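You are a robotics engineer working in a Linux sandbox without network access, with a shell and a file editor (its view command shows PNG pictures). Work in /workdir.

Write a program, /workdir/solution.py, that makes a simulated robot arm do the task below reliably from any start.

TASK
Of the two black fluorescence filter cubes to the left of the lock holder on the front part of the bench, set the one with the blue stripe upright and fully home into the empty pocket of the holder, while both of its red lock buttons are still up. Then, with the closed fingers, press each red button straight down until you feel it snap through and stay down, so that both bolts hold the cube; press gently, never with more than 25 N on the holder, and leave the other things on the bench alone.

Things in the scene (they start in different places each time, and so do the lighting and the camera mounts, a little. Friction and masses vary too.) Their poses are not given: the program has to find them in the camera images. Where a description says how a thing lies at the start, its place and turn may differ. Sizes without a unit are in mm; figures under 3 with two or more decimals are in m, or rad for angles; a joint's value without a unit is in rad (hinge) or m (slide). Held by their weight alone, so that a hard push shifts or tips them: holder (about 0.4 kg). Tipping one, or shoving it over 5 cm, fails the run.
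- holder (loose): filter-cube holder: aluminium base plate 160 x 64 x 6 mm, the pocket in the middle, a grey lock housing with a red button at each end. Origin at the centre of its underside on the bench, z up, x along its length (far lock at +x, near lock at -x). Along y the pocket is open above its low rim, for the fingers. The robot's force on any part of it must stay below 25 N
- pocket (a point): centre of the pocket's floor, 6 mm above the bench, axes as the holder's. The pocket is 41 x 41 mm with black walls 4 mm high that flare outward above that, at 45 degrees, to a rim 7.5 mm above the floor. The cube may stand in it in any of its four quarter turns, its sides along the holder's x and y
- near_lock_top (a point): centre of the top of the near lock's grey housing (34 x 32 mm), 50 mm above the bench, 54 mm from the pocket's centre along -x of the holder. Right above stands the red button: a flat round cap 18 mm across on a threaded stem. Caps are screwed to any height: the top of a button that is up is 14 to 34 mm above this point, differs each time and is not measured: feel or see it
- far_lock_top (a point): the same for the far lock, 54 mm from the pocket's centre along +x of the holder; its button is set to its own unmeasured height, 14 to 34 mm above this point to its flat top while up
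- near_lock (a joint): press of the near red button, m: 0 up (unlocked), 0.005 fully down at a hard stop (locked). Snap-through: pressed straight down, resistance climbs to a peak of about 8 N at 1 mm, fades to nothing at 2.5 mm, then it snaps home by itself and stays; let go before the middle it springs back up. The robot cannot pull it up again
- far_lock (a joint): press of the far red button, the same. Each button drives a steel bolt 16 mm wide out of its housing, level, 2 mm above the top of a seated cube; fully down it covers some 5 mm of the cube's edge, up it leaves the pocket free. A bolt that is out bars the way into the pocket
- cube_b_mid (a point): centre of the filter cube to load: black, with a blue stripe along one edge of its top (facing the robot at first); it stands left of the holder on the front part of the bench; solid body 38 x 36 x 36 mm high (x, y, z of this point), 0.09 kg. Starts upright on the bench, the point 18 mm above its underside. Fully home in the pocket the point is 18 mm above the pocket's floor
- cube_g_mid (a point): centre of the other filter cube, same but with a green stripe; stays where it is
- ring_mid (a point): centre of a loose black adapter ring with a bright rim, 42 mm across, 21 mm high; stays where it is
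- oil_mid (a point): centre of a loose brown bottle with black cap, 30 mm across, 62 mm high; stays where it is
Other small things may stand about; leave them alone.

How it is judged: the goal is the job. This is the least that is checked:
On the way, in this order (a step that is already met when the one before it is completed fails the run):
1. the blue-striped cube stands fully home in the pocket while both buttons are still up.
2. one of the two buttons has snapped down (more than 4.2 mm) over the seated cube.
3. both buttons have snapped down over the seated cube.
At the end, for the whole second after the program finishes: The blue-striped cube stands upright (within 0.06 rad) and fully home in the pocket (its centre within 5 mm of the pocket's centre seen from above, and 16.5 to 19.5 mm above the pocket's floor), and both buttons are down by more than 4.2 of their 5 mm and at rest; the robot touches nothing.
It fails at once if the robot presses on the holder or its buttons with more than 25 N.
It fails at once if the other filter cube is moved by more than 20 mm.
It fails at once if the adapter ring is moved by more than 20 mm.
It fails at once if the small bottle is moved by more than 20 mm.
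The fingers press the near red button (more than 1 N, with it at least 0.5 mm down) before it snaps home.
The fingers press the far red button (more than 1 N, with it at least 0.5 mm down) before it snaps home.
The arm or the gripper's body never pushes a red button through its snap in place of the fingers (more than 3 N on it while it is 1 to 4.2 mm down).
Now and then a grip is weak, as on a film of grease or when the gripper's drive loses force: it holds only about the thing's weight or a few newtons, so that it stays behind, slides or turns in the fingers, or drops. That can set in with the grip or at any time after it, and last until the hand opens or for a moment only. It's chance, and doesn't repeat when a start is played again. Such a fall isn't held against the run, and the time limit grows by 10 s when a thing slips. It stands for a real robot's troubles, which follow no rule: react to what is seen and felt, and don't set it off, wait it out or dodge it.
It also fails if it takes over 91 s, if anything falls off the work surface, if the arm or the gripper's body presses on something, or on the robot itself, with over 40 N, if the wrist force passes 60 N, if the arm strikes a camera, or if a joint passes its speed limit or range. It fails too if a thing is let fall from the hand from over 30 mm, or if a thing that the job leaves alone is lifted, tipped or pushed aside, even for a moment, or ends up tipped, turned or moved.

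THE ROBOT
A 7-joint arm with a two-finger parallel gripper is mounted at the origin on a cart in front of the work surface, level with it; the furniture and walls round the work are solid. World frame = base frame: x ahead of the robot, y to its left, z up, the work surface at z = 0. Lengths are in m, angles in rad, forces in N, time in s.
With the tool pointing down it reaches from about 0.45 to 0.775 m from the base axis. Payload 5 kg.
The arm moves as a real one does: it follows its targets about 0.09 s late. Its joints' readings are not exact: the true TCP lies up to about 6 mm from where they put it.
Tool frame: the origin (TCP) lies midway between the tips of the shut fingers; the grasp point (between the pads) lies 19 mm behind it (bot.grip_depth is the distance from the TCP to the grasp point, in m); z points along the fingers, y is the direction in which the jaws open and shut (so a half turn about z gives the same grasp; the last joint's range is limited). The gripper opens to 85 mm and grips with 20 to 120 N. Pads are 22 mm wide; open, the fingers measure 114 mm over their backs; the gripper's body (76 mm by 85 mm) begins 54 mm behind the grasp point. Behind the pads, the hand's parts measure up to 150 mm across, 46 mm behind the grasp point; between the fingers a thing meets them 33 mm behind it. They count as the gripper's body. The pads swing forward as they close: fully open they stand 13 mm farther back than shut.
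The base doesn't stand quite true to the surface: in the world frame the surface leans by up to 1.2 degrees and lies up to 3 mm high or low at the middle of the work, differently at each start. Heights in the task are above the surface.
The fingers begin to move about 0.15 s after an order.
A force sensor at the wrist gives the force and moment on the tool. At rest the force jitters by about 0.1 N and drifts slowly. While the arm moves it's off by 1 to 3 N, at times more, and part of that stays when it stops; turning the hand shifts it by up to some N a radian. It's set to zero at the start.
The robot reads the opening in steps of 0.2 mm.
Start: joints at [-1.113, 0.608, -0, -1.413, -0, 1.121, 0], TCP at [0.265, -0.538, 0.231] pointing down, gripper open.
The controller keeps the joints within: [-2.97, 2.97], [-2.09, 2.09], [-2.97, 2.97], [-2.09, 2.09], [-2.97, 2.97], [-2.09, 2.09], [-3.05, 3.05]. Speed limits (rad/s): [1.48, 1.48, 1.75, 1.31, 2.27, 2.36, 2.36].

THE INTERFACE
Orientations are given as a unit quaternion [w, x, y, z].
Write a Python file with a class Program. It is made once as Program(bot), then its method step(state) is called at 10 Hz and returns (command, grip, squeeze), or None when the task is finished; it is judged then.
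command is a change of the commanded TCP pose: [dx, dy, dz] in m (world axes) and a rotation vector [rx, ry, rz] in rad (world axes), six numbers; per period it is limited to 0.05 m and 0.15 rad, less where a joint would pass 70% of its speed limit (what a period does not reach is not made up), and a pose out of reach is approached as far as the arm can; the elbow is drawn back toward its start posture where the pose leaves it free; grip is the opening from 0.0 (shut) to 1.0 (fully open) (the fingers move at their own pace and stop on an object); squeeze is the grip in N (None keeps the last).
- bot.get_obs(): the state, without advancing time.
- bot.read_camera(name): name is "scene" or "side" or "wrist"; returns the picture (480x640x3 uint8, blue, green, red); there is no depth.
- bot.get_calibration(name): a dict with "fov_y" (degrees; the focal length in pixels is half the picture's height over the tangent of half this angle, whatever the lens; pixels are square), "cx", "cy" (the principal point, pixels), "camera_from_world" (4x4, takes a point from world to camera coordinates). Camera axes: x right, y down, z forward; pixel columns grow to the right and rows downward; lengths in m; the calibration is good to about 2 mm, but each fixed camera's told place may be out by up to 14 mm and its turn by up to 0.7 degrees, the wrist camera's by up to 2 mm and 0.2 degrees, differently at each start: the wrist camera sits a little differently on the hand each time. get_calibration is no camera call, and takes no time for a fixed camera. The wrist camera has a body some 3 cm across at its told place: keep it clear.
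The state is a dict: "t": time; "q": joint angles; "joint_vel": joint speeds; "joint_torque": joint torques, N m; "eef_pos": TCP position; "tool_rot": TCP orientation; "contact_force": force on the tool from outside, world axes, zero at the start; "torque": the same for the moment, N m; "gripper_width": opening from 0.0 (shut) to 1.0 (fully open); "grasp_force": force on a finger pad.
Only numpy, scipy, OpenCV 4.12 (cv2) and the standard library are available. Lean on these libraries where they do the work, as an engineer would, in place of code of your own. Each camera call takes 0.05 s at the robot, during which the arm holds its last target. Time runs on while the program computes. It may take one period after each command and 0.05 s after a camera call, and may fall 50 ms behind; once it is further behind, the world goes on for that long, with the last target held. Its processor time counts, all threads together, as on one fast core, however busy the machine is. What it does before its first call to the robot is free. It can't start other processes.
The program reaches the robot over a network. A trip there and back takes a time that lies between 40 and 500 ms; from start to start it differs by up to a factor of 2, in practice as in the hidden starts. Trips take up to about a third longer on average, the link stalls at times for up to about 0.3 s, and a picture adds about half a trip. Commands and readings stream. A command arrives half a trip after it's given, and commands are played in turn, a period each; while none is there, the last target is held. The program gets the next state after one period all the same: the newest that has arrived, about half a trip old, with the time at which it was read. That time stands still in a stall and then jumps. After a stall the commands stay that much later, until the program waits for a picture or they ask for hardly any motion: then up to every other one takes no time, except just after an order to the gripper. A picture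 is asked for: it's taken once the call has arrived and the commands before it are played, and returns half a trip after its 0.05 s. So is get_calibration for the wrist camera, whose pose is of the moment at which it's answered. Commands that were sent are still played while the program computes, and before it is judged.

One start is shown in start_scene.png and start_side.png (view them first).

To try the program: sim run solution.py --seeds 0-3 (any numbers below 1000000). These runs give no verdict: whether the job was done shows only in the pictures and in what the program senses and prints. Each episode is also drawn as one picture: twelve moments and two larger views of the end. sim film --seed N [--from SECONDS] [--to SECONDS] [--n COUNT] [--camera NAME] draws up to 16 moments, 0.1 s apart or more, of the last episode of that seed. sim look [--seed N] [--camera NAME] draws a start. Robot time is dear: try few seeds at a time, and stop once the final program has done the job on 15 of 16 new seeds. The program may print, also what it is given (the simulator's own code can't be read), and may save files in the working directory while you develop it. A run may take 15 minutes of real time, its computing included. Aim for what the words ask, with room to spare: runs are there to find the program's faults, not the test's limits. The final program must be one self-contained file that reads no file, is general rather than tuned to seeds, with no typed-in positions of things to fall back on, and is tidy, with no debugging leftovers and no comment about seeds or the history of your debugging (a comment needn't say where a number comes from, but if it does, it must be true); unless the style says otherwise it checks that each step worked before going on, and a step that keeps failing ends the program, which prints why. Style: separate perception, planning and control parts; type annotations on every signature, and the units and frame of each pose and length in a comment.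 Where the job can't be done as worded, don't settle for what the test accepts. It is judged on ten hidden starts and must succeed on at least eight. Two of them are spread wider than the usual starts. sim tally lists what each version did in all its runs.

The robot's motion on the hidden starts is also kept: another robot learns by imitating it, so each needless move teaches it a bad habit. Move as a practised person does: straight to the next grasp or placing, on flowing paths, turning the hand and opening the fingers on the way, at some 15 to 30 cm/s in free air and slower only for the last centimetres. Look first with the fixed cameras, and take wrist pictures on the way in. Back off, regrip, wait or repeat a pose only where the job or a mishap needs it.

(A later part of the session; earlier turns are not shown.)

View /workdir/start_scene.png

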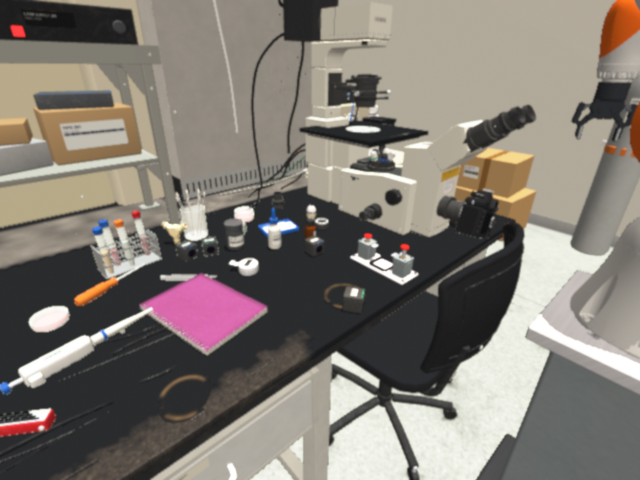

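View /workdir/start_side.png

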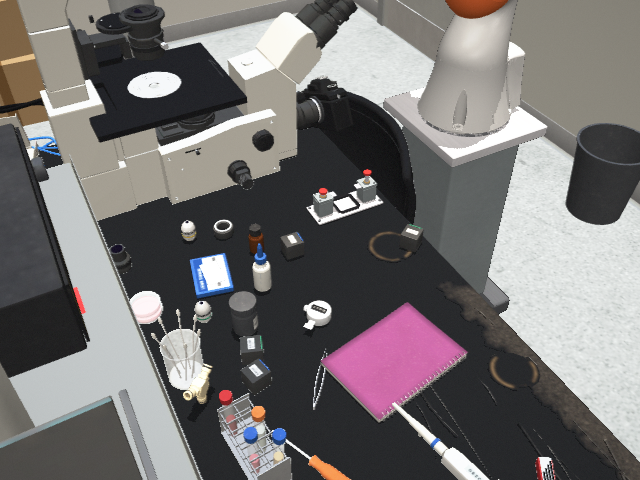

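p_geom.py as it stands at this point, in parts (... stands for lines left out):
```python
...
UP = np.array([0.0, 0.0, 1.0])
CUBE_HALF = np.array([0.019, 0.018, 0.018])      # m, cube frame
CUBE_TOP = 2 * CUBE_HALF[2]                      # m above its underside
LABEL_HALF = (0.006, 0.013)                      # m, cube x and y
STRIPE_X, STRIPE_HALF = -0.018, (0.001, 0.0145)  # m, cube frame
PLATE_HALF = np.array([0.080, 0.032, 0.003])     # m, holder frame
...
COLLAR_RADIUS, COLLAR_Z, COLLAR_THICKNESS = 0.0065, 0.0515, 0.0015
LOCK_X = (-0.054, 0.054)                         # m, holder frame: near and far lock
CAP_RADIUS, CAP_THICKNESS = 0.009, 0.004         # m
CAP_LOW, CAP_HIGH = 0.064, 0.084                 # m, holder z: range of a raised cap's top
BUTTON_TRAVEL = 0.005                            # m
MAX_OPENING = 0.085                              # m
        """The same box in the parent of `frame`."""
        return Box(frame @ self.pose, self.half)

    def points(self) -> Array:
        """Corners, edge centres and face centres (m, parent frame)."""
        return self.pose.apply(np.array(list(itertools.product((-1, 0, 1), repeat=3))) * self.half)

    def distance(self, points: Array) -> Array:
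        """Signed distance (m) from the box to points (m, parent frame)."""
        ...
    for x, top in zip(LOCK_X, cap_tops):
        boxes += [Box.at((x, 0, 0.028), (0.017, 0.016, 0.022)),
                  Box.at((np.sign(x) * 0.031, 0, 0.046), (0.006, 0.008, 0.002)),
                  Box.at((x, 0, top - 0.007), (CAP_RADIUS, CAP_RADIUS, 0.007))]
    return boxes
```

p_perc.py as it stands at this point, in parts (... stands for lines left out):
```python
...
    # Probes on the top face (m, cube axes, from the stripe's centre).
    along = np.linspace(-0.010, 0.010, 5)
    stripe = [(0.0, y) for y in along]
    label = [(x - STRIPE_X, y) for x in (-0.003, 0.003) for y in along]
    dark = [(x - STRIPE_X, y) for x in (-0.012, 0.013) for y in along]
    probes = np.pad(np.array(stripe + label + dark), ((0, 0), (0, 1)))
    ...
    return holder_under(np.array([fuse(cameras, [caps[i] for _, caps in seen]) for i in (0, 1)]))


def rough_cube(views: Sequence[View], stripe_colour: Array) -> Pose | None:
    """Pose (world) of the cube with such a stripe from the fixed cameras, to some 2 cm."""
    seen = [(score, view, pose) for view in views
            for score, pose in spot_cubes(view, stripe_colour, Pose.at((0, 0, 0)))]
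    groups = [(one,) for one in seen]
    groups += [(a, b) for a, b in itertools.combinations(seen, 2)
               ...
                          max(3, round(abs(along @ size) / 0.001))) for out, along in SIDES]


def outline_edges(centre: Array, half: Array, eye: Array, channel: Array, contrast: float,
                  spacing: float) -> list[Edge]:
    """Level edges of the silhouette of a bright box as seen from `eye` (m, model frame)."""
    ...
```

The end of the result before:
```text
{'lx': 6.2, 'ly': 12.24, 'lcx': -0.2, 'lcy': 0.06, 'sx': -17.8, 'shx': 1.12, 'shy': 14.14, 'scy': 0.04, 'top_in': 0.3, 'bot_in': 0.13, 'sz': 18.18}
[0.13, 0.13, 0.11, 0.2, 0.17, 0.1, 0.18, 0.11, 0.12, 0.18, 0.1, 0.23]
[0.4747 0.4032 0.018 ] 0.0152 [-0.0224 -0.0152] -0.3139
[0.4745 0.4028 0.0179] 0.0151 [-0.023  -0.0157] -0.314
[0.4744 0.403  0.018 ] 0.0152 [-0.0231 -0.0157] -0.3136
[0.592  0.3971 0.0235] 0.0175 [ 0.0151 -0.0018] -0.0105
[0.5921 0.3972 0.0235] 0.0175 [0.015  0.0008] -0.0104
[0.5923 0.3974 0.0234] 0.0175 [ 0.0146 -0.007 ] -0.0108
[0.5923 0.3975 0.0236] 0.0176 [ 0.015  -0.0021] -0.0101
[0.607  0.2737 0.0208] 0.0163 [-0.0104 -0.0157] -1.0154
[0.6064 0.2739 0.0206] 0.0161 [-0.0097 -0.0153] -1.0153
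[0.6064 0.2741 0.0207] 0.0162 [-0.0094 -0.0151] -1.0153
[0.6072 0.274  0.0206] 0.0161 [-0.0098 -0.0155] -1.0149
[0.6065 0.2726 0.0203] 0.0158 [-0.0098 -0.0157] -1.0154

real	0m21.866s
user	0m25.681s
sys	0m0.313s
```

```bash
cd /workdir; python3 - <<'E'
s=open('p_geom.py').read()
a=s.index('LABEL_HALF');b=s.index('CAP_LOW, CAP_HIGH')
s=s[:a]+'''LABEL_X, LABEL_HALF = -0.0002, (0.0062, 0.01225)     # m, cube frame
STRIPE_X, STRIPE_HALF = -0.0178, (0.0011, 0.01415)   # m, cube frame
PLATE_HALF = np.array([0.080, 0.032, 0.003])     # m, holder frame
FLOOR_Z, WALL_Z, RIM_Z = 0.006, 0.010, 0.0135    # m, holder z of the pocket's parts
POCKET_HALF, RIM_HALF = 0.0206, 0.0274           # m, holder x and y: inside and outside
RIM_EDGE_Z = 0.0105                              # m, holder z of the rim's outermost edge
LOCK_X = (-0.054, 0.054)                         # m, holder x of the near and the far lock
COLLAR_RADIUS, COLLAR_Z, COLLAR_THICKNESS = 0.0066, 0.0524, 0.0024  # m; z in the holder frame
CAP_RADIUS, CAP_THICKNESS = 0.00865, 0.0048      # m, as the cap shows in pictures
'''+s[b:]
s=s.replace('''CAP_RADIUS, CAP_RADIUS, 0.007))]
    return boxes
''','''CAP_RADIUS, CAP_RADIUS, 0.007))]
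    return boxes


@dataclass(frozen=True)
class Holder:
    """The holder's pose (world) and the heights of its near and far cap (m, holder z)."""
    pose: Pose
    cap_tops: Array

    def boxes(self) -> list[Box]:
        """Its solid parts, holder frame."""
        return [Box.at(PLATE_HALF * UP, PLATE_HALF),
                Box.at(RIM_Z / 2 * UP, (RIM_HALF, RIM_HALF, RIM_Z / 2)), *lock_boxes(self.cap_tops)]
''')
s=s.replace('''    def points(self) -> Array:
        """Corners, edge centres and face centres (m, parent frame)."""
        return self.pose.apply(np.array(list(itertools.product((-1, 0, 1), repeat=3))) * self.half)
''','''    def grown(self, margin: float) -> Box:
        """The box larger by `margin` (m) on every side."""
        return Box(self.pose, self.half + margin)

    def points(self, spacing: float = 0.012) -> Array:
        """A lattice that fills the box, at most `spacing` (m) apart; m, parent frame."""
        axes = [np.linspace(-half, half, int(2 * half / spacing) + 2) for half in self.half]
        return self.pose.apply(np.stack(np.meshgrid(*axes), axis=-1).reshape(-1, 3))
''')
open('p_geom.py','w').write(s)

s=open('p_perc.py').read()
s=s.replace('label = [(x - STRIPE_X, y)','label = [(x - STRIPE_X, y)')
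a=s.index('def outline_edges')
s=s[:a]+'''def outline_edges(low: Array, high: Array, eye: Array, channel: Array, contrast: float,
                  spacing: float) -> list[Edge]:
    """Level edges of the silhouette from `eye` of a bright box centred on the z axis.

    `low` and `high` are a corner of its underside and of its top (m, model frame).
    """
    edges = []
    for out, along in SIDES:
        corner = low if out @ eye > abs(out @ high) else high
        reach = along * (corner - 0.004)
        edges.append(straight_edge((out + UP) * corner, reach, out, channel, contrast,
                                   round(2 * np.linalg.norm(reach) / spacing)))
    return edges


def disc_edge(top: Array, radius: float, thickness: float, eye: Array, channel: Array,
              slider: int = 0) -> Edge:
    """Silhouette from `eye` of a level disc whose top's centre is `top` (m, model frame)."""
    angles = np.linspace(0, 2 * np.pi, round(radius / 0.0003), endpoint=False)
    out = np.column_stack([np.cos(angles), np.sin(angles), np.zeros_like(angles)])
    points = top + radius * out - np.outer(out @ (eye - top) > radius, thickness * UP)
    return Edge(points, np.cross(UP, out), out, channel, 0.6, slider)


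def cube_edges(eye: Array) -> list[Edge]:
    """Label, stripe and silhouette of the blue cube from `eye` (m, cube frame)."""
    corner = CUBE_HALF - (0.0002, 0.0002, 0.0005)  # its edges are rounded
    return (rectangle_edges((LABEL_X, 0, CUBE_HALF[2]), LABEL_HALF, GREY, 0.3)
            + rectangle_edges((STRIPE_X, 0, CUBE_HALF[2]), STRIPE_HALF, BLUENESS, 0.5)
            + outline_edges(corner * (1, 1, -1), corner, eye, WARM_GREY, 0.25, 0.004))


def holder_edges(eye: Array, cap_tops: Array) -> list[Edge]:
    """Plate, pocket walls, brass collars and caps from `eye` (m, holder frame)."""
    corner = PLATE_HALF[:2] - 0.00045  # its edges are rounded
    edges = outline_edges(np.append(corner, 0.0018), np.append(corner, FLOOR_Z), eye, GREY, 0.55, 0.004)
    for out, along in SIDES:
        inside = POCKET_HALF * out + (WALL_Z if out @ eye > POCKET_HALF else FLOOR_Z) * UP
        outside = RIM_HALF * out + RIM_EDGE_Z * UP
        edges += [straight_edge(inside, 0.017 * along, out, GREY, 0.55, 12),
                  straight_edge(outside, 0.017 * along, -out, GREY, 0.55, 12)]
    for slider, (x, top) in enumerate(zip(LOCK_X, cap_tops), 1):
        edges += [disc_edge(np.array([x, 0, COLLAR_Z]), COLLAR_RADIUS, COLLAR_THICKNESS, eye, YELLOWNESS),
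                  disc_edge(np.array([x, 0, top]), CAP_RADIUS, CAP_THICKNESS, eye, REDNESS, slider)]
    return edges


@dataclass(frozen=True)
class Matches:
    """Model edge points paired with the edges found for them in a picture."""
    points: Array    # m, model frame
    slider: Array    # as in Edge
    pixels: Array
    normals: Array   # unit normals of the edges in the picture
    in_sight: int    # how many model points could have been found


def match_edges(view: View, pose: Pose, edges: Sequence[Edge], blockers: Sequence[Box],
                reach: int) -> Matches:
    """Look for a model's edges within `reach` pixels of where `pose` (world) puts them."""
    points, tangent, outward = (np.vstack([getattr(edge, name) for edge in edges])
                                for name in ("points", "tangent", "outward"))
    counts = [len(edge.points) for edge in edges]
    channel, contrast, slider = (np.repeat([getattr(edge, name) for edge in edges], counts, axis=0)
                                 for name in ("channel", "contrast", "slider"))
    pixels = view.project(pose.apply(points))
    along, across = (view.project(pose.apply(points + 1e-4 * way)) - pixels for way in (tangent, outward))
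    normals = along[:, ::-1] * (1, -1) / np.linalg.norm(along, axis=1, keepdims=True)
    normals *= np.sign(np.sum(normals * across, axis=1, keepdims=True))

    # The colour profile across each point, and the steepest falls in it.
    steps = np.arange(-reach - 2, reach + 2.1, 0.5)
    colours = view.sample(pixels[:, None] + steps[:, None] * normals[:, None])
    profile = gaussian_filter1d(np.einsum("nsc,nc->ns", colours, channel), 1.0, axis=1)
    fall = profile[:, :-4] - profile[:, 4:]
    share = (profile[:, :-8] - profile[:, 8:]) / np.maximum(profile[:, :-8], 20)
    before, middle, after, offsets = fall[:, 1:-3], fall[:, 2:-2], fall[:, 3:-1], steps[4:-4]
    is_edge = (middle >= before) & (middle > after) & (middle > 5) & (share > contrast[:, None])
    score = is_edge * np.minimum(share, 1) * np.exp(-(offsets / reach) ** 2)
    best = np.arange(len(points)), score.argmax(axis=1)
    curvature = np.minimum(before[best] - 2 * middle[best] + after[best], -1e-6)
    offset = offsets[best[1]] + 0.25 * (before[best] - after[best]) / curvature

    # Nothing on the holder stands above its caps, so only the hand can hide them.
    in_sight = np.where(slider > 0, view.sees(pose.apply(points)), view.sees(pose.apply(points), blockers))
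    keep = in_sight & is_edge[best]
    found = pixels + offset[:, None] * normals
    return Matches(points[keep], slider[keep], found[keep], normals[keep], int(in_sight.sum()))


def fit_model(view: View, guess: Pose, model: Callable[[Pose, Array], tuple[list[Edge], list[Box]]],
              spread: Sequence[float], reaches: Sequence[float]) -> tuple[Pose, Array, float]:
    """Fit a model's edges to the picture, from `guess` (world).

    `model` gives the edges and what hides them (world) for a pose and the sliders' lifts.
    `spread` is how far the guess may be out along (m) and about (rad) its own axes, then
    how far each slider may be (m); `reaches` is the search distance (m) of each round.
    Returns the pose (world), the sliders' lifts (m) and the share of edge points that fit.
    """
    scale = np.array(spread)
    state = np.zeros(len(scale))
    for reach in reaches:
        pose, lifts = guess.nudged((state * scale)[:6]), (state * scale)[6:]
        pixels = max(2, round(reach * view.pixels_per_metre(pose.p)))
        found = match_edges(view, pose, *model(pose, lifts), pixels)
        if len(found.points) < 20:
            return guess, 0 * lifts, 0.0

        def misfit(x: Array) -> Array:
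            """Distances from the edges (pixels), then the pull toward the guess."""
            change = x * scale
            points = found.points + np.outer(np.append(0, change[6:] - lifts)[found.slider], UP)
            gaps = view.project(guess.nudged(change[:6]).apply(points)) - found.pixels
            return np.append(np.sum(gaps * found.normals, axis=1), x)

        result = least_squares(misfit, state, loss="soft_l1", f_scale=max(0.4, pixels / 6),
                               max_nfev=6, xtol=1e-2, ftol=1e-2)
        state = result.x
    fitting = np.sum(np.abs(result.fun[:len(found.points)]) < 1.0)
    return guess.nudged((state * scale)[:6]), (state * scale)[6:], float(fitting / found.in_sight)


def fit_holder(view: View, guess: Holder, spread: Sequence[float], reaches: Sequence[float],
               others: Sequence[Box] = ()) -> Holder | None:
    """The holder as a wrist picture shows it; `others` (world) may hide parts of it."""

    def model(pose: Pose, lifts: Array) -> tuple[list[Edge], list[Box]]:
        tops = guess.cap_tops + lifts
        return (holder_edges(pose.inv().apply(view.pose.p), tops),
                [*others, *(box.placed(pose) for box in lock_boxes(tops))])

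    pose, lifts, share = fit_model(view, guess.pose, model, spread, reaches)
    return Holder(pose, guess.cap_tops + lifts) if share > 0.6 else None


def find_holder(view: View) -> Holder | None:
    """The holder from a wrist picture that shows all of it."""
    caps = spot_caps(view)
    if caps is None:
        return None
    guess = Holder(holder_under(caps), np.full(2, (CAP_LOW + CAP_HIGH) / 2))
    return fit_holder(view, guess, (0.01, 0.01, 0.005, 0.006, 0.006, 0.1, 0.01, 0.01),
                      (0.009, 0.005, 0.003, 0.0015, 0.001))


def track_holder(view: View, known: Holder, cube: Pose, cap_spread: float = 1e-5) -> Holder | None:
    """The holder again, where it may have slid and the cube (world) hides part of it.

    The caps may have risen or sunk by `cap_spread` (m).
    """
    return fit_holder(view, known, (0.005, 0.005, 0.001, 0.001, 0.001, 0.05, cap_spread, cap_spread),
                      (0.007, 0.004, 0.002, 0.001), [Box(cube, CUBE_HALF + 0.002)])


def fit_cube(view: View, guess: Pose, spread: Sequence[float], reaches: Sequence[float],
             blockers: Sequence[Box] = ()) -> tuple[Pose, float]:
    """Pose (world) of the blue cube near `guess`, and the share of its edges that fit."""

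    def model(pose: Pose, lifts: Array) -> tuple[list[Edge], list[Box]]:
        return cube_edges(pose.inv().apply(view.pose.p)), list(blockers)

    pose, _, share = fit_model(view, guess, model, spread, reaches)
    return pose, share


def find_cube(view: View, holder: Holder) -> Pose | None:
    """Pose (world) of the blue cube on the bench or on the holder, from a wrist picture."""
    locks = [box.placed(holder.pose) for box in lock_boxes(holder.cap_tops)]
    plate = holder.boxes()[0].placed(holder.pose)
    fits = []
    for _, guess in spot_cubes(view, BLUENESS, holder.pose)[:2]:
        if plate.distance(guess.p) > 0.04:
            fits.append(fit_cube(view, guess, (0.005, 0.005, 0.002, 0.004, 0.004, 0.1),
                                 (0.003, 0.0015, 0.001), locks))
            continue
        for rise in (FLOOR_Z, RIM_Z):  # it may stand on the holder, or lean on it
            top = view.on_plane(view.project(guess.apply(CUBE_HALF * UP)),
                                holder.pose.moved((CUBE_TOP + rise) * UP))
            fits.append(fit_cube(view, Pose(top - guess.r @ (CUBE_HALF * UP), guess.r),
                                 (0.005, 0.005, 0.005, 0.06, 0.06, 0.1),
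                                 (0.004, 0.003, 0.0015, 0.001), locks))
    pose, share = max(fits, key=lambda fit: fit[1], default=(None, 0.0))
    return pose if share > 0.55 else None


def find_held_cube(view: View, expected: Pose) -> Pose | None:
    """Pose (world) of the cube in the fingers, if it is near `expected` (world)."""
    pose, share = fit_cube(view, expected, (0.004, 0.004, 0.004, 0.02, 0.02, 0.02),
                           (0.004, 0.0025, 0.001, 0.0005))
    return pose if share > 0.5 else None


def aimed_at(view: View, holder: Holder) -> View:
    """A fixed camera's view, turned so that it shows the caps where they are known to be."""
    seen = spot_caps(view)
    if seen is None:
        return view
    known = holder.pose.apply((holder.cap_tops.mean() - CAP_THICKNESS / 2) * UP)
    turn, _ = Rotation.align_vectors(known - view.pose.p, seen.mean(axis=0) - view.pose.p)
    return replace(view, pose=Pose(view.pose.p, turn.as_matrix() @ view.pose.r))


def vivid(view: View) -> Array:
    """Mask of what is white or strongly coloured, unlike the bench and its stains."""
    _, saturation, value = cv2.split(cv2.cvtColor(view.image.astype(np.uint8), cv2.COLOR_BGR2HSV))
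    mask = ((value > 110) & (saturation < 70)) | ((value > 45) & (saturation > 165))
    return cv2.dilate(mask.astype(np.uint8), np.ones((3, 3), np.uint8))


def find_clutter(wrist: View, fixed: Sequence[View], holder: Holder, cube: Pose) -> Array:
    """Points (m, holder frame) that fill the things to leave alone around the work.

    A place counts as filled when it looks vivid to every camera that sees it.  Black
    caps and rims escape that test, so each such place is taken to be a little taller.
    """
    fixed = [aimed_at(view, holder) for view in fixed]
    to_holder = holder.pose.inv()
    ends = np.array([(0.0, 0.0), to_holder.apply(cube.p)[:2]])
    xs, ys = (np.arange(low - 0.11, high + 0.11, 0.006) for low, high in zip(ends.min(0), ends.max(0)))
    points = holder.pose.apply(np.stack(np.meshgrid(xs, ys, (0.018, 0.04, 0.08)), -1).reshape(-1, 3))
    for view in (*fixed, wrist):
        pixels = np.clip(view.project(points).round().astype(int), 0, (639, 479))
        points = points[(vivid(view)[pixels[:, 1], pixels[:, 0]] > 0) | ~view.sees(points)]
    for box in (Box(cube, CUBE_HALF), *(box.placed(holder.pose) for box in holder.boxes())):
        points = points[~box.grown(0.005).hides(wrist.pose.p, points - 0.2 * (wrist.pose.p - points))]
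    points = to_holder.apply(points)
    clutter = [points, points * (1, 1, 1.55)]
    seen = spot_cubes(wrist, GREENNESS, holder.pose)
    other = seen[0][1] if seen else rough_cube(fixed, GREENNESS, holder.pose)
    if other is not None:
        clutter.append(Box(to_holder @ other, CUBE_HALF + 0.002).points())
    return np.vstack(clutter)


'''
s=s.replace('def rough_cube(views: Sequence[View], stripe_colour: Array) -> Pose | None:\n    """Pose (world) of the cube with such a stripe from','def rough_cube(views: Sequence[View], stripe_colour: Array, bench: Pose) -> Pose | None:\n    """Pose (world) of the cube on `bench` with such a stripe from').replace('spot_cubes(view, stripe_colour, Pose.at((0, 0, 0)))]','spot_cubes(view, stripe_colour, bench)]')
open('p_perc.py','w').write(s)
E
cat > p_plan.py <<'E'
# ======================================================================================
# Planning
# ======================================================================================

PERIOD = 0.1            # s between commands
CRUISE = 0.28           # m/s in free air
CLOSING_IN = 0.06       # m/s over the last stretch before a grasp or a touch
LAST_STRETCH = 0.012    # m
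ACCELERATION = 0.6      # m/s^2
TURN_LEVER = 0.22       # m of path that a turn of 1 rad counts for

# The way from the start posture over the microscope: bearings (rad) about the base's axis,
# distance from that axis and height of the TCP (m, world).
PASS_BEARINGS, PASS_RADIUS, PASS_HEIGHT = (-0.6, 0.08), 0.55, 0.36
CLEAR_OF_MICROSCOPE_Y = 0.2  # m, world: the hand may stand at any height left of this

APPROACH_OPENING, RELEASE_OPENING = 0.058, 0.050  # m
GRASP_HEIGHT = 0.014    # m, TCP above the cube's underside: the tips stay above the rim
CARRY_HEIGHT = 0.025    # m, cube's underside above the bench: over the rim, under the caps
ENTRY_Y = 0.054         # m, holder y at which the carried cube is still clear of the plate
OVER_LOCKS = 0.10       # m, holder z that clears the highest cap
SEAT = np.array([0.0, 0.0, FLOOR_Z + CUBE_HALF[2]])  # m, holder frame: centre of a seated cube
MARGIN = 0.007          # m, wanted between the hand and anything else


def sweep(waypoints: Sequence[Pose], blend: float) -> Array:
    """Path through poses (any one frame) with its corners rounded over up to `blend` (m).

    Rows are 1 mm apart: position (m), then the turn from the first pose times TURN_LEVER.
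    """
    knots = np.array([np.append(w.p, TURN_LEVER * turn_between(waypoints[0], w)) for w in waypoints])
    knots = knots[np.append(True, np.linalg.norm(np.diff(knots, axis=0), axis=1) > 1e-4)]
    if len(knots) == 1:
        return knots
    legs = np.diff(knots, axis=0)
    lengths = np.linalg.norm(legs, axis=1)
    shares = np.full(len(legs), 0.5)
    shares[[0, -1]] = 0.7
    cuts = legs * np.minimum(shares, blend / lengths)[:, None]
    u = np.linspace(0, 1, 60)[:, None]
    curve = np.vstack([knots[0], *(knot - (1 - u) ** 2 * arriving + u ** 2 * leaving for knot, arriving, leaving
                                   in zip(knots[1:-1], cuts, cuts[1:])), knots[-1]])
    travelled = np.append(0, np.cumsum(np.linalg.norm(np.diff(curve, axis=0), axis=1)))
    marks = np.linspace(0, travelled[-1], int(travelled[-1] / 0.001) + 3)
    return np.column_stack([np.interp(marks, travelled, column) for column in curve.T])


def poses_along(rows: Array, first: Pose) -> list[Pose]:
    """Rows of a swept path as poses, in the frame of its first pose."""
    turns = Rotation.from_rotvec(rows[:, 3:] / TURN_LEVER).as_matrix()
    return [Pose(row[:3], turn @ first.r) for row, turn in zip(rows, turns)]


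def trajectory(waypoints: Sequence[Pose], blend: float, gentle_end: bool) -> list[Pose]:
    """One pose per period along the rounded path, from rest to rest (the waypoints' frame)."""
    rows = sweep(waypoints, blend)
    if len(rows) == 1:
        return []
    step = np.linalg.norm(rows[1] - rows[0])
    marks = step * np.arange(len(rows))
    bend = np.linalg.norm(np.gradient(np.gradient(rows, step, axis=0), step, axis=0), axis=1)
    limit = np.minimum(CRUISE ** 2, ACCELERATION / np.maximum(gaussian_filter1d(bend, 2), 1e-6))
    if gentle_end:
        limit = np.where(marks > marks[-1] - LAST_STRETCH, np.minimum(limit, CLOSING_IN ** 2), limit)
    limit[[0, -1]] = 0
    ramp = 2 * ACCELERATION * marks
    speed = np.sqrt(np.minimum(np.minimum.accumulate(limit - ramp) + ramp,
                               np.minimum.accumulate((limit + ramp)[::-1])[::-1] - ramp).clip(0))
    times = np.append(0, np.cumsum(2 * step / (speed[1:] + speed[:-1])))
    ticks = np.linspace(0, times[-1], int(np.ceil(times[-1] / PERIOD)) + 1)[1:]
    return poses_along(np.column_stack([np.interp(ticks, times, column) for column in rows.T]), waypoints[0])


def clearance(tools: Sequence[Pose], boxes: Sequence[Box], obstacles: Array) -> float:
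    """Least distance (m) of `boxes` (tool frame) at any of `tools` from obstacle points.

    Tools and obstacles share a frame; distances beyond 3 cm are not told apart.
    """
    points = np.vstack([tool.inv().apply(obstacles) for tool in tools])
    points = points[np.all(np.abs(points[:, :2]) < (0.07, 0.10), axis=1)]
    return float(min(box.distance(points).min(initial=0.03) for box in boxes))


def plan_pass(goal: Pose) -> list[Pose]:
    """Tool poses (world) that lead from the start posture over the microscope to `goal`."""
    return [Pose.at((PASS_RADIUS * np.cos(bearing), PASS_RADIUS * np.sin(bearing), PASS_HEIGHT),
                    bearing + share * goal.yaw) @ POINTING_DOWN
            for bearing, share in zip(PASS_BEARINGS, (0.0, 0.5))] + [goal]


def plan_survey(matrix: Array, mount: Pose, holder: Pose, cube: Array, doubt: float) -> Pose:
    """Lowest tool pose (world) from which the wrist camera sees the holder and the cube.

    `mount` is the camera in the tool frame; `holder` (world) and `cube` (m, world) may be
    out by `doubt` (m).
    """
    parts = [Box.at(PLATE_HALF * UP, PLATE_HALF + (doubt, doubt, 0)).placed(holder),
             Box.at(CAP_HIGH * UP, (LOCK_X[1] + CAP_RADIUS + doubt, CAP_RADIUS + doubt, 0)).placed(holder),
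             Box.at(cube, CUBE_HALF + (doubt + 0.005, doubt + 0.005, 0))]
    targets = np.vstack([part.points(1.0) for part in parts])
    offsets = np.stack(np.meshgrid(np.arange(-0.12, 0.06, 0.01), np.arange(-0.08, 0.08, 0.01), 0), -1)
    places = (holder.p + cube) / 2 * (1, 1, 0) + offsets.reshape(-1, 3)
    places[:, 1] = np.maximum(places[:, 1], CLEAR_OF_MICROSCOPE_Y)
    places = places[np.linalg.norm(places, axis=1) > 0.47]
    for height in np.arange(0.16, PASS_HEIGHT, 0.025):
        for yaw in (0.0, -0.3, 0.3):
            tool = Pose.at(height * UP, yaw) @ POINTING_DOWN
            rays = (tool @ mount).inv().apply(targets - places[:, None]) @ matrix.T
            pixels = rays[..., :2] / rays[..., 2:]
            room = np.minimum(pixels, (640, 320) - pixels).min(axis=(1, 2))  # the fingers are below
            best = tool.moved(places[room.argmax()])
            if room.max() > 0:
                return best
    return best


def plan_grasp(tool: Pose, cube: Pose, obstacles: Array) -> list[Pose]:
    """Tool poses above and at the grasp, from `tool` (all holder frame).

    Of the cube's four sides it takes the one with room for the fingers and least turning.
    """
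    options = []
    for quarter in range(4):
        grasp = cube @ Pose.at((GRASP_HEIGHT - CUBE_HALF[2]) * UP, quarter * np.pi / 2) @ POINTING_DOWN
        above = grasp.moved(-0.075 * grasp.r[:, 2])
        room = clearance([grasp, grasp.moved(0.02 * UP), above], hand_boxes(APPROACH_OPENING), obstacles)
        turning = abs(grasp.yaw) + 0.5 * np.linalg.norm(turn_between(tool, grasp))
        if abs(grasp.yaw) < 2.0:
            options.append((turning + 400 * max(0.0, MARGIN - room), [above, grasp]))
    return min(options, key=lambda option: option[0])[1]


def seating_pose(held: Pose) -> Pose:
    """Tool pose (holder frame) that seats a cube held at `held` (tool frame)."""
    quarter = np.round((POINTING_DOWN @ held).yaw / (np.pi / 2))
    return Pose.at(SEAT, quarter * np.pi / 2) @ held.inv()


def plan_carry(grasp: Pose, held: Pose, holder: Holder, clutter: Array) -> list[Pose]:
    """Tool poses from `grasp` to where the cube waits to go in (holder frame).

    The cube (`held`, tool frame) goes low to the pocket's open side, round or over what
    is in the way; where that side is blocked, it goes over the locks.
    """
    seated = seating_pose(held)
    entry = seated.moved((0, np.clip(grasp.p[1], -ENTRY_Y, ENTRY_Y), CARRY_HEIGHT - FLOOR_Z))
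    boxes = [*hand_boxes(2 * CUBE_HALF[0]), Box(held, CUBE_HALF)]
    obstacles = np.vstack([clutter, *(box.points() for box in holder.boxes())])

    def at_height(pose: Pose, underside: float) -> Pose:
        """`pose` raised or lowered to hold the cube's underside at `underside` (m)."""
        return Pose(np.append(pose.p[:2], underside + GRASP_HEIGHT), pose.r)

    lifted = at_height(grasp, CARRY_HEIGHT)
    if abs(grasp.p[0]) < 0.012 and abs(grasp.p[1]) < ENTRY_Y:
        return [lifted, entry]
    wanted = min(MARGIN, clearance([lifted], boxes, obstacles) - 0.001)
    halfway = Pose((grasp.p + entry.p) / 2, grasp.nudged(np.append(
        np.zeros(3), turn_between(grasp, entry) @ grasp.r / 2)).r)
    across = np.cross(UP, entry.p - grasp.p)
    across /= np.linalg.norm(across)
    if clearance([entry, entry.moved((0, -entry.p[1] / 2, 0))], boxes, clutter) > MARGIN:
        for height, swerve in ((CARRY_HEIGHT, 0), (CARRY_HEIGHT, 0.04), (CARRY_HEIGHT, -0.04), (0.05, 0),
                               (CARRY_HEIGHT, 0.08), (CARRY_HEIGHT, -0.08), (0.08, 0)):
            route = [at_height(grasp, height), at_height(halfway.moved(swerve * across), height),
                     at_height(entry, height), entry]
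            path = poses_along(sweep([grasp, *route], CARRY_BLEND)[::10], grasp)
            aloft = [pose for pose in path if np.linalg.norm(pose.p[:2] - grasp.p[:2]) > 0.001]
            if clearance(aloft, boxes, obstacles) > wanted:
                return route
    return [at_height(grasp, OVER_LOCKS + 0.005), at_height(seated, OVER_LOCKS + 0.005)]


CARRY_BLEND = 0.03


def is_seated(cube: Pose) -> bool:
    """Whether a cube at `cube` (holder frame) stands home in the pocket."""
    offset = cube.p - SEAT
    askew = abs((cube.yaw + np.pi / 4) % (np.pi / 2) - np.pi / 4)
    return bool(np.abs(offset[:2]).max() < 0.004 and abs(offset[2]) < 0.003
                and cube.tilt < 0.06 and askew < 0.15)


E
cat > p_ctrl.py <<'E'
# ======================================================================================
# Control
# ======================================================================================

Command = tuple[Array, float, float]   # pose change (m, rad; world), opening (0 to 1), grip (N)
Steps = Generator[Command, None, Any]

SQUEEZE = 40.0          # N
TOUCH_FORCE = 3.0       # N upward that counts as a touch
STOP_FORCE = 14.0       # N upward, more than a button resists before its hard stop
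SEAT_LEAD = 0.0008      # m that the target may run ahead of the reported TCP when setting down
PRESS_LEAD = 0.0016     # m, likewise above a button: too short to skip its force peak
PRESS_DEPTH = 0.0036    # m: past the snap, short of the hard stop
STANDOFF = 0.004        # m above a cap at which feeling for it starts
LOAD_TRIES, PRESS_TRIES = 4, 3


class Arm:
    """Turns poses into the robot's commands, and takes its pictures."""

    def __init__(self, bot: Any, state: dict[str, Any]) -> None:
        self.bot = bot
        self.state = state
        self.target = self.tool        # commanded tool pose, world
        self.opening = MAX_OPENING     # commanded, m
        self.matrix, camera = pinhole(bot.get_calibration("wrist"))
        self.mount = self.tool.inv() @ camera  # wrist camera, tool frame

    @property
    def tool(self) -> Pose:
        """Latest reported tool pose, world."""
        return Pose(np.array(self.state["eef_pos"]),
                    Rotation.from_quat(np.roll(self.state["tool_rot"], -1)).as_matrix())

    @property
    def width(self) -> float:
        """Latest reported opening, m."""
        return self.state["gripper_width"] * MAX_OPENING

    @property
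    def lift_force(self) -> float:
        """Latest reported force on the tool along world z, N."""
        return float(self.state["contact_force"][2])

    def command(self, pose: Pose) -> Command:
        """The command that makes `pose` (world) the tool's target."""
        change = np.append(pose.p - self.target.p, turn_between(self.target, pose))
        self.target = pose
        return change, self.opening / MAX_OPENING, SQUEEZE

    def move(self, route: Sequence[Pose], blend: float = 0.05, gentle_end: bool = False,
             watch: Callable[[float], bool] = lambda left: True) -> Steps:
        """Flow through tool poses (world), rounding corners over `blend` (m).

        `watch` is told the time left (s) each period and stops the move by returning False.
        Returns whether the move was completed.
        """
        poses = trajectory([self.target, *route], blend, gentle_end)
        for index, pose in enumerate(poses):
            if not watch((len(poses) - index) * PERIOD):
                return False
            yield self.command(pose)
        return True

    def wait(self, done: Callable[[], bool], timeout: float) -> Steps:
        """Hold the target until `done`, for at most `timeout` (s); returns whether it came."""
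        for _ in range(round(timeout / PERIOD)):
            if done():
                return True
            yield self.command(self.target)
        return done()

    def feel_down(self, down: Array, reach: float, lead: float, unloaded: float) -> Steps:
        """Creep along `down` (unit, world) for up to `reach` (m) until something is touched.

        The target never runs more than `lead` (m) ahead of the reported TCP, which bounds
        the force however late the readings are.  `unloaded` (N) is the force reading in
        free air.  Returns whether there was a touch.
        """
        start = self.target
        for _ in range(100):
            depth = (self.tool.p - start.p) @ down
            if self.lift_force - unloaded > TOUCH_FORCE and depth > -0.003:
                return True
            if depth > reach - 0.0002:
                break
            aimed = (self.target.p - start.p) @ down
            yield self.command(start.moved(down * np.clip(min(depth + lead, aimed + lead / 2), aimed, reach)))
        return False

    def fixed_views(self) -> list[View]:
        return [View(self.bot.read_camera(name).astype(np.float32), *pinhole(self.bot.get_calibration(name)))
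                for name in ("side", "scene")]

    def look(self) -> Steps:
        """Let the arm catch up with its target and return a wrist view."""
        yield self.command(self.target)
        image = self.bot.read_camera("wrist").astype(np.float32)
        self.state = self.bot.get_obs()
        hand = tuple(box.placed(self.tool) for box in hand_boxes(self.width))
        return View(image, self.matrix, self.tool @ self.mount, hand)


class Job:
    """The task, step by step."""

    def __init__(self, arm: Arm) -> None:
        self.arm = arm
        self.fixed = arm.fixed_views()
        holder = rough_holder(self.fixed)
        cube = rough_cube(self.fixed, BLUENESS, Pose.at((0, 0, 0)))
        if holder is None or cube is None:
            raise TaskError("the fixed cameras do not show both the holder and the blue cube")
        self.holder = Holder(holder, np.full(2, CAP_HIGH))
        self.cube = cube                   # best known pose of the blue cube, world
        self.clutter = np.empty((0, 3))    # m, world

    def run(self) -> Steps:
        yield from self.load_cube()
        yield from self.lock()

    def in_world(self, poses: Sequence[Pose]) -> list[Pose]:
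        """Poses from the holder frame into the world."""
        return [self.holder.pose @ pose for pose in poses]

    def hand_at(self, x: float, y: float, z: float) -> Pose:
        """Tool pose (world) pointing down at a point (m, holder frame), jaws along holder y."""
        return self.holder.pose @ Pose.at((x, y, z)) @ POINTING_DOWN

    def straight_up(self, height: float) -> Pose:
        """The tool's target (world) raised to at least `height` (m, holder z)."""
        rise = height - self.holder.pose.inv().apply(self.arm.target.p)[2]
        return self.arm.target.moved(max(rise, 0.0) * self.holder.pose.r[:, 2])

    def survey_pose(self, doubt: float) -> Pose:
        """Tool pose (world) for seeing holder and cube, each known to `doubt` (m)."""
        return plan_survey(self.arm.matrix, self.arm.mount, self.holder.pose, self.cube.p, doubt)

    def load_cube(self) -> Steps:
        """Get the cube home in the pocket; ends with the shut fingers over the near button."""
        route = plan_pass(self.survey_pose(0.015))
        for _ in range(LOAD_TRIES):
            yield from self.survey(route)
            trouble = None
            if not is_seated(self.holder.pose.inv() @ self.cube):
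                trouble = yield from self.pick_and_place()
            trouble = trouble or (yield from self.check_seat())
            if trouble is None:
                return
            print(f"{trouble}: looking for the cube again")
            route = [self.straight_up(OVER_LOCKS + 0.02), self.survey_pose(0.03)]
        raise TaskError(f"the cube is not in the pocket after {LOAD_TRIES} tries")

    def survey(self, route: Sequence[Pose]) -> Steps:
        """Follow `route` (world) to a viewpoint and measure holder, cube and clutter."""
        arm = self.arm

        def open_when_clear(left: float) -> bool:
            if arm.target.p[2] > OVER_LOCKS:
                arm.opening = APPROACH_OPENING
            return True

        for _ in range(3):
            yield from arm.move(route, 0.18, watch=open_when_clear)
            view = yield from arm.look()
            holder = find_holder(view)
            self.holder = holder or self.holder
            cube = find_cube(view, self.holder)
            if holder and cube:
                self.cube = cube
                self.clutter = holder.pose.apply(find_clutter(view, self.fixed, holder, cube))
                return
            self.fixed = arm.fixed_views()
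            self.cube = cube or rough_cube(self.fixed, BLUENESS, self.holder.pose) or self.cube
            route = [self.survey_pose(0.04)]
        raise TaskError(f"the wrist camera does not show {'the upright blue cube' if holder else 'the holder'}")

    def pick_and_place(self) -> Steps:
        """Grasp the cube and set it into the pocket; returns what went wrong, if anything."""
        arm = self.arm
        to_holder = self.holder.pose.inv()
        clutter = to_holder.apply(self.clutter)
        obstacles = np.vstack([clutter, *(box.points() for box in self.holder.boxes())])
        approach = plan_grasp(to_holder @ arm.target, to_holder @ self.cube, obstacles)

        def close_on_arrival(left: float) -> bool:
            if left < 1.5 * PERIOD:
                arm.opening = 0.0
            return True

        yield from arm.move(self.in_world(approach), 0.1, gentle_end=True, watch=close_on_arrival)
        grasp = arm.target
        held = grasp.inv() @ self.cube
        carry = self.in_world(plan_carry(approach[-1], held, self.holder, clutter))
        yield from arm.wait(lambda: arm.width < 2 * CUBE_HALF[0] + 0.002, 2.0)

        def still_held(left: float = 0.0) -> bool:
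            if abs(arm.width - CUBE_HALF[:2].sum()) > 0.006:
                return False
            self.cube = arm.tool @ held
            return True

        if not (yield from arm.move(carry, CARRY_BLEND, watch=still_held)):
            yield from self.release()
            return "the cube is not in the fingers"
        view = yield from arm.look()
        if not still_held():
            yield from self.release()
            return "the cube is not in the fingers"
        cube = find_held_cube(view, self.cube)
        holder = cube and track_holder(view, self.holder, cube)
        slip = held.inv() @ arm.tool.inv() @ (cube or self.cube)
        if not holder or np.linalg.norm(slip.p) > 0.006 or slip.tilt > 0.1:
            if (to_holder @ self.cube).p[2] > OVER_LOCKS:
                yield from arm.move([carry[0], grasp.moved(CARRY_HEIGHT * UP)], CARRY_BLEND)
            yield from arm.feel_down(-UP, CARRY_HEIGHT + 0.005, 2 * SEAT_LEAD, arm.lift_force)
            self.cube = arm.tool @ held
            yield from self.release()
            return "the holder is not where it was" if cube and not holder else "the cube slipped in the fingers"
        self.holder, held = holder, held @ slip

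        unloaded = arm.lift_force
        seated = seating_pose(held)
        rise = max((holder.pose.inv() @ arm.target).p[2] - seated.p[2], 0.016)
        way_in = self.in_world([seated.moved(rise * UP), seated.moved(0.0015 * UP)])
        if (yield from arm.move(way_in, 0.012, gentle_end=True, watch=still_held)):
            yield from arm.feel_down(-holder.pose.r[:, 2], 0.004, SEAT_LEAD, unloaded)
        placed = still_held()
        yield from self.release()
        return None if placed else "the cube is not in the fingers"

    def release(self) -> Steps:
        """Open the fingers just wide enough to leave the cube."""
        self.arm.opening = RELEASE_OPENING
        yield from self.arm.wait(lambda: self.arm.width > 2 * CUBE_HALF[0] + 0.002, 1.5)

    def check_seat(self) -> Steps:
        """Go to the near button, shutting the fingers, and see whether the cube is home."""
        arm = self.arm

        def shut_when_clear(left: float) -> bool:
            if self.holder.pose.inv().apply(arm.target.p)[2] > FLOOR_Z + CUBE_TOP + 0.008:
                arm.opening = 0.0
            return True

        height = self.holder.cap_tops[0] + 0.028
        yield from arm.move([self.straight_up(height), self.hand_at(LOCK_X[0], 0, height)], 0.035,
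                            watch=shut_when_clear)
        view = yield from arm.look()
        holder = track_holder(view, self.holder, self.cube)
        cube = holder and find_cube(view, holder)
        if not cube:
            return "the cube cannot be made out in the pocket"
        self.holder, self.cube = holder, cube
        return None if is_seated(holder.pose.inv() @ cube) else "the cube is not home in the pocket"

    def lock(self) -> Steps:
        """Press both buttons, withdraw, and see that they have stayed down."""
        raised = self.holder.cap_tops
        up = [0, 1]
        for _ in range(PRESS_TRIES):
            snapped = []
            for lock in up:
                snapped.append((yield from self.press(lock)))
            yield from self.arm.move([self.straight_up(self.holder.cap_tops.max() + 0.03),
                                      self.hand_at(-0.03, 0.04, 0.16)])
            view = yield from self.arm.look()
            seen = track_holder(view, self.holder, self.cube, BUTTON_TRAVEL)
            if seen:
                self.holder = Holder(seen.pose, raised)
                up = [lock for lock in (0, 1) if raised[lock] - seen.cap_tops[lock] < BUTTON_TRAVEL / 2]
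            else:
                up = [lock for lock, felt in zip(up, snapped) if not felt]
            if not up:
                return
            print("a button is still up: pressing it again")
        raise TaskError(f"a button does not stay down after {PRESS_TRIES} presses")

    def press(self, lock: int) -> Steps:
        """Press the near (0) or far (1) button; returns whether it was felt to snap through."""
        arm = self.arm
        x, top = LOCK_X[lock], self.holder.cap_tops[lock]
        down = -self.holder.pose.r[:, 2]
        route = [self.hand_at(x, 0, top + STANDOFF)]
        if np.linalg.norm((route[0].p - arm.target.p)[:2]) > CAP_RADIUS:
            route[:0] = [self.straight_up(top + 0.02), self.hand_at(x, 0, top + 0.028)]
            route[0] = max(route[0], self.straight_up(self.holder.cap_tops[1 - lock] + 0.015),
                           key=lambda pose: pose.p[2])
        yield from arm.move(route, 0.03, gentle_end=True)
        unloaded = arm.lift_force
        if not (yield from arm.feel_down(down, STANDOFF + 0.005, PRESS_LEAD, unloaded)):
            return False
        # The first reading of a touch comes some half a millimetre into the travel.
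        bottom = arm.tool.p + (PRESS_DEPTH - 0.0005) * down
        peak = 0.0
        for _ in range(25):
            force = arm.lift_force - unloaded
            peak = max(peak, force)
            if force > STOP_FORCE:
                break
            if force < peak / 3 and (bottom - arm.tool.p) @ down < 0.0006:
                return True
            yield arm.command(arm.target.moved(down * np.clip((bottom - arm.target.p) @ down, 0, 0.001)))
        return False


class Program:
    """Entry point: hands out the job's commands one period at a time."""

    def __init__(self, bot: Any) -> None:
        cv2.setNumThreads(1)
        self.bot = bot
        self.arm: Arm | None = None
        self.steps: Iterator[Command] = iter(())

    def step(self, state: dict[str, Any]) -> Command | None:
        try:
            if self.arm is None:
                self.arm = Arm(self.bot, state)
                self.steps = Job(self.arm).run()
            self.arm.state = state
            return next(self.steps, None)
        except TaskError as error:
            print(f"Stopped: {error}")
            return None
E
cat > dev_tail.py <<'E'


# ---- development logging ----
import pickle, os, time
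np.set_printoptions(precision=4, suppress=True, linewidth=170)
LOG = dict(views=[], log=[], ev=[])
NOW = [0.0]
def _say(*a):
    LOG['ev'].append(' '.join(map(str, (f'{NOW[0]:.1f}',) + a)))
def _wrap(name, show):
    f = globals()[name]
    def g(*a, **k):
        r = f(*a, **k); _say(name, show(r, *a)); return r
    globals()[name] = g
_pp = lambda p: None if p is None else f'{(p.p*1e3).round(1)} yaw {p.yaw:.3f} tilt {p.tilt:.3f}'
_wrap('fit_model', lambda r, v, g, *a: f'{_pp(r[0])} lifts {(r[1]*1e3).round(1)} share {r[2]:.2f} moved {_pp(g.inv()@r[0])}')
_wrap('is_seated', lambda r, c: f'{r} {_pp(c)}')
_wrap('plan_carry', lambda r, *a: [tuple((p.p*1e3).round().astype(int).tolist()) for p in r])
_wrap('plan_grasp', lambda r, t, c, o: f'{_pp(r[1])} room {clearance([r[1]], hand_boxes(APPROACH_OPENING), o):.3f}')
_wrap('plan_survey', lambda r, m, mo, h, c, d: f'{_pp(r)} H {_pp(h)} C {c}')
_look = Arm.look
def look(self):
    v = yield from _look(self)
    LOG['views'].append((v.image.astype(np.uint8), v.matrix, v.pose.p, v.pose.r, dict(self.state)))
    _say('look err', ((self.tool.p - self.target.p) * 1e3).round(2)); return v
Arm.look = look
_fv = Arm.fixed_views
def fv(self):
    vs = _fv(self); LOG.setdefault('fixed', [(v.image.astype(np.uint8), v.matrix, v.pose.p, v.pose.r) for v in vs]); return vs
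Arm.fixed_views = fv
_press = Job.press
def press(self, lock):
    r = yield from _press(self, lock)
    _say('press', lock, r, 'depth vs vision', round((self.holder.cap_tops[lock] - self.holder.pose.inv().apply(self.arm.tool.p)[2]) * 1e3, 1), 'caps', self.holder.cap_tops); return r
Job.press = press
_fd = Arm.feel_down
def fd(self, down, reach, lead, unl):
    p = self.target.p; t = NOW[0]
    r = yield from _fd(self, down, reach, lead, unl)
    _say('feel', r, 'depth', round((self.tool.p - p) @ down * 1e3, 2), 'F', round(self.lift_force - unl, 1), 'unl', round(unl, 1), 'dt', round(NOW[0] - t, 1)); return r
Arm.feel_down = fd
_step = Program.step
def step(self, state):
    NOW[0] = state['t']
    try:
        r = _step(self, state)
    except Exception:
        import traceback; print(traceback.format_exc()); r = None
    LOG['log'].append((state, self.arm.target.p, self.arm.opening))
    if r is None:
        fn = f'd/r_{TAG}_{os.getpid()}.pkl'; pickle.dump(LOG, open(fn, 'wb')); print(fn)
        if VERBOSE: print('\n'.join(LOG['ev']))
    return r
Program.step = step
E
cat > mk.sh <<'E'
#!/bin/bash
# usage: mk.sh TAG VERBOSE
cat p_geom.py p_perc.py p_plan.py p_ctrl.py > solution.py
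(cat solution.py; echo "TAG='$1'; VERBOSE=${2:-1}"; cat dev_tail.py; [ -n "$3" ] && cat $3) > dev.py; true
E
chmod +x mk.sh; ./mk.sh a
cat > t6.py <<'E'
from solution import *
import pickle,glob,time
np.set_printoptions(precision=4,suppress=True,linewidth=160)
def V(im,c,st=None):
    m,p=pinhole(c);h=()
    if st is not None:
        T=Pose(st['eef_pos'],Rotation.from_quat(st['tool_rot'],scalar_first=True).as_matrix());h=tuple(b.placed(T) for b in hand_boxes(st['gripper_width']*.085))
    return View(im.astype(np.float32),m,p,h)
out=[]
for f in sorted(glob.glob('d/p1_*')):
    d=pickle.load(open(f,'rb'));fx=[V(*d['fx'][n]) for n in('side','scene')]
    v=V(*d['pics'][0]);t=time.time();H=find_holder(v);t1=time.time();C=find_cube(v,H);t2=time.time();cl=find_clutter(v,fx,H,C);t3=time.time()
    print(H.pose.p,H.pose.r[:2,2],H.cap_tops,C.p,len(cl),t1-t,t2-t1,t3-t2)
    for i in(3,4):
        h=track_holder(V(*d['pics'][i]),H,C,.005);print('   ',h and (h.pose.p,h.cap_tops))
    st=d['pics'][0][2];T=Pose(st['eef_pos'],Rotation.from_quat(st['tool_rot'],scalar_first=True).as_matrix());hi=H.pose.inv()
    t=time.time();g=plan_grasp(hi@T,hi@C,np.vstack([cl]+[b.points() for b in H.boxes()]));t1=time.time();r=plan_carry(g[1],g[1].inv()@hi@C,H,cl);t2=time.time()
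    s=plan_survey(v.matrix,T.inv()@v.pose,H.pose,C.p,.015);print(g[1].p,g[1].yaw,[p.p for p in r],s.p,s.yaw,t1-t,t2-t1,time.time()-t2)
    print(len(trajectory([g[1]]+r,.03,False)))
    im=np.zeros((500,500,3),np.uint8)
    for p in np.vstack([H.pose.apply(cl),Box(C,CUBE_HALF).points()]+[b.placed(H.pose).points() for b in H.boxes()]):cv2.circle(im,(int(550-p[1]*1e3),int(850-p[0]*1e3)),2,(255,int(p[2]*2500),0),-1)
    for p in trajectory([g[1]]+r,.03,False):p=H.pose.apply(p.p);cv2.circle(im,(int(550-p[1]*1e3),int(850-p[0]*1e3)),2,(0,0,255),-1)
    out.append(im)
cv2.imwrite('d/a.png',np.hstack(out))
E
python3 t6.py
```

View /workdir/d/a.png

```text
[ 0.506   0.106  -0.0006] [-0.0223 -0.0115] [0.0832 0.0692] [0.4748 0.4029 0.0188] 1123 0.07871317863464355 0.03351306915283203 0.052938222885131836
    (array([0.5064, 0.1067, 0.0001]), array([0.0824, 0.0688]))
    (array([ 0.5065,  0.1064, -0.0004]), array([0.0825, 0.0688]))
[-0.0159  0.2982  0.0126] -0.36504007630600427 [array([-0.0159,  0.2982,  0.119 ]), array([-0.   ,  0.   ,  0.119])] [0.4904 0.2145 0.235 ] 0.0 0.0063953399658203125 0.003077983856201172 0.006082773208618164
22
[0.5832 0.206  0.0063] [ 0.0073 -0.0025] [0.0817 0.0765] [0.5922 0.3969 0.0243] 559 0.05982327461242676 0.02796173095703125 0.030375242233276367
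    (array([0.5835, 0.2063, 0.0064]), array([0.0818, 0.0753]))
    (array([0.5836, 0.2062, 0.0059]), array([0.0819, 0.0764]))
[-0.0474  0.1852  0.0136] 0.2834388289347763 [array([-0.0474,  0.1852,  0.119 ]), array([-0.   , -0.   ,  0.119])] [0.5977 0.3115 0.235 ] -0.30000000000000004 0.006579875946044922 0.0028295516967773438 0.006806135177612305
18
[0.533  0.1711 0.0026] [-0.0106 -0.0165] [0.0734 0.0807] [0.6073 0.2737 0.0224] 807 0.05617046356201172 0.028694629669189453 0.018422603607177734
    (array([0.533 , 0.1713, 0.0021]), array([0.0734, 0.0808]))
    (array([0.5332, 0.1706, 0.0015]), array([0.0734, 0.081 ]))
[0.0416 0.12   0.0134] 0.8480386717509334 [array([0.0416, 0.12  , 0.119 ]), array([0.   , 0.   , 0.119])] [0.5402 0.2524 0.235 ] -0.30000000000000004 0.010402441024780273 0.0034444332122802734 0.006982088088989258
19
```

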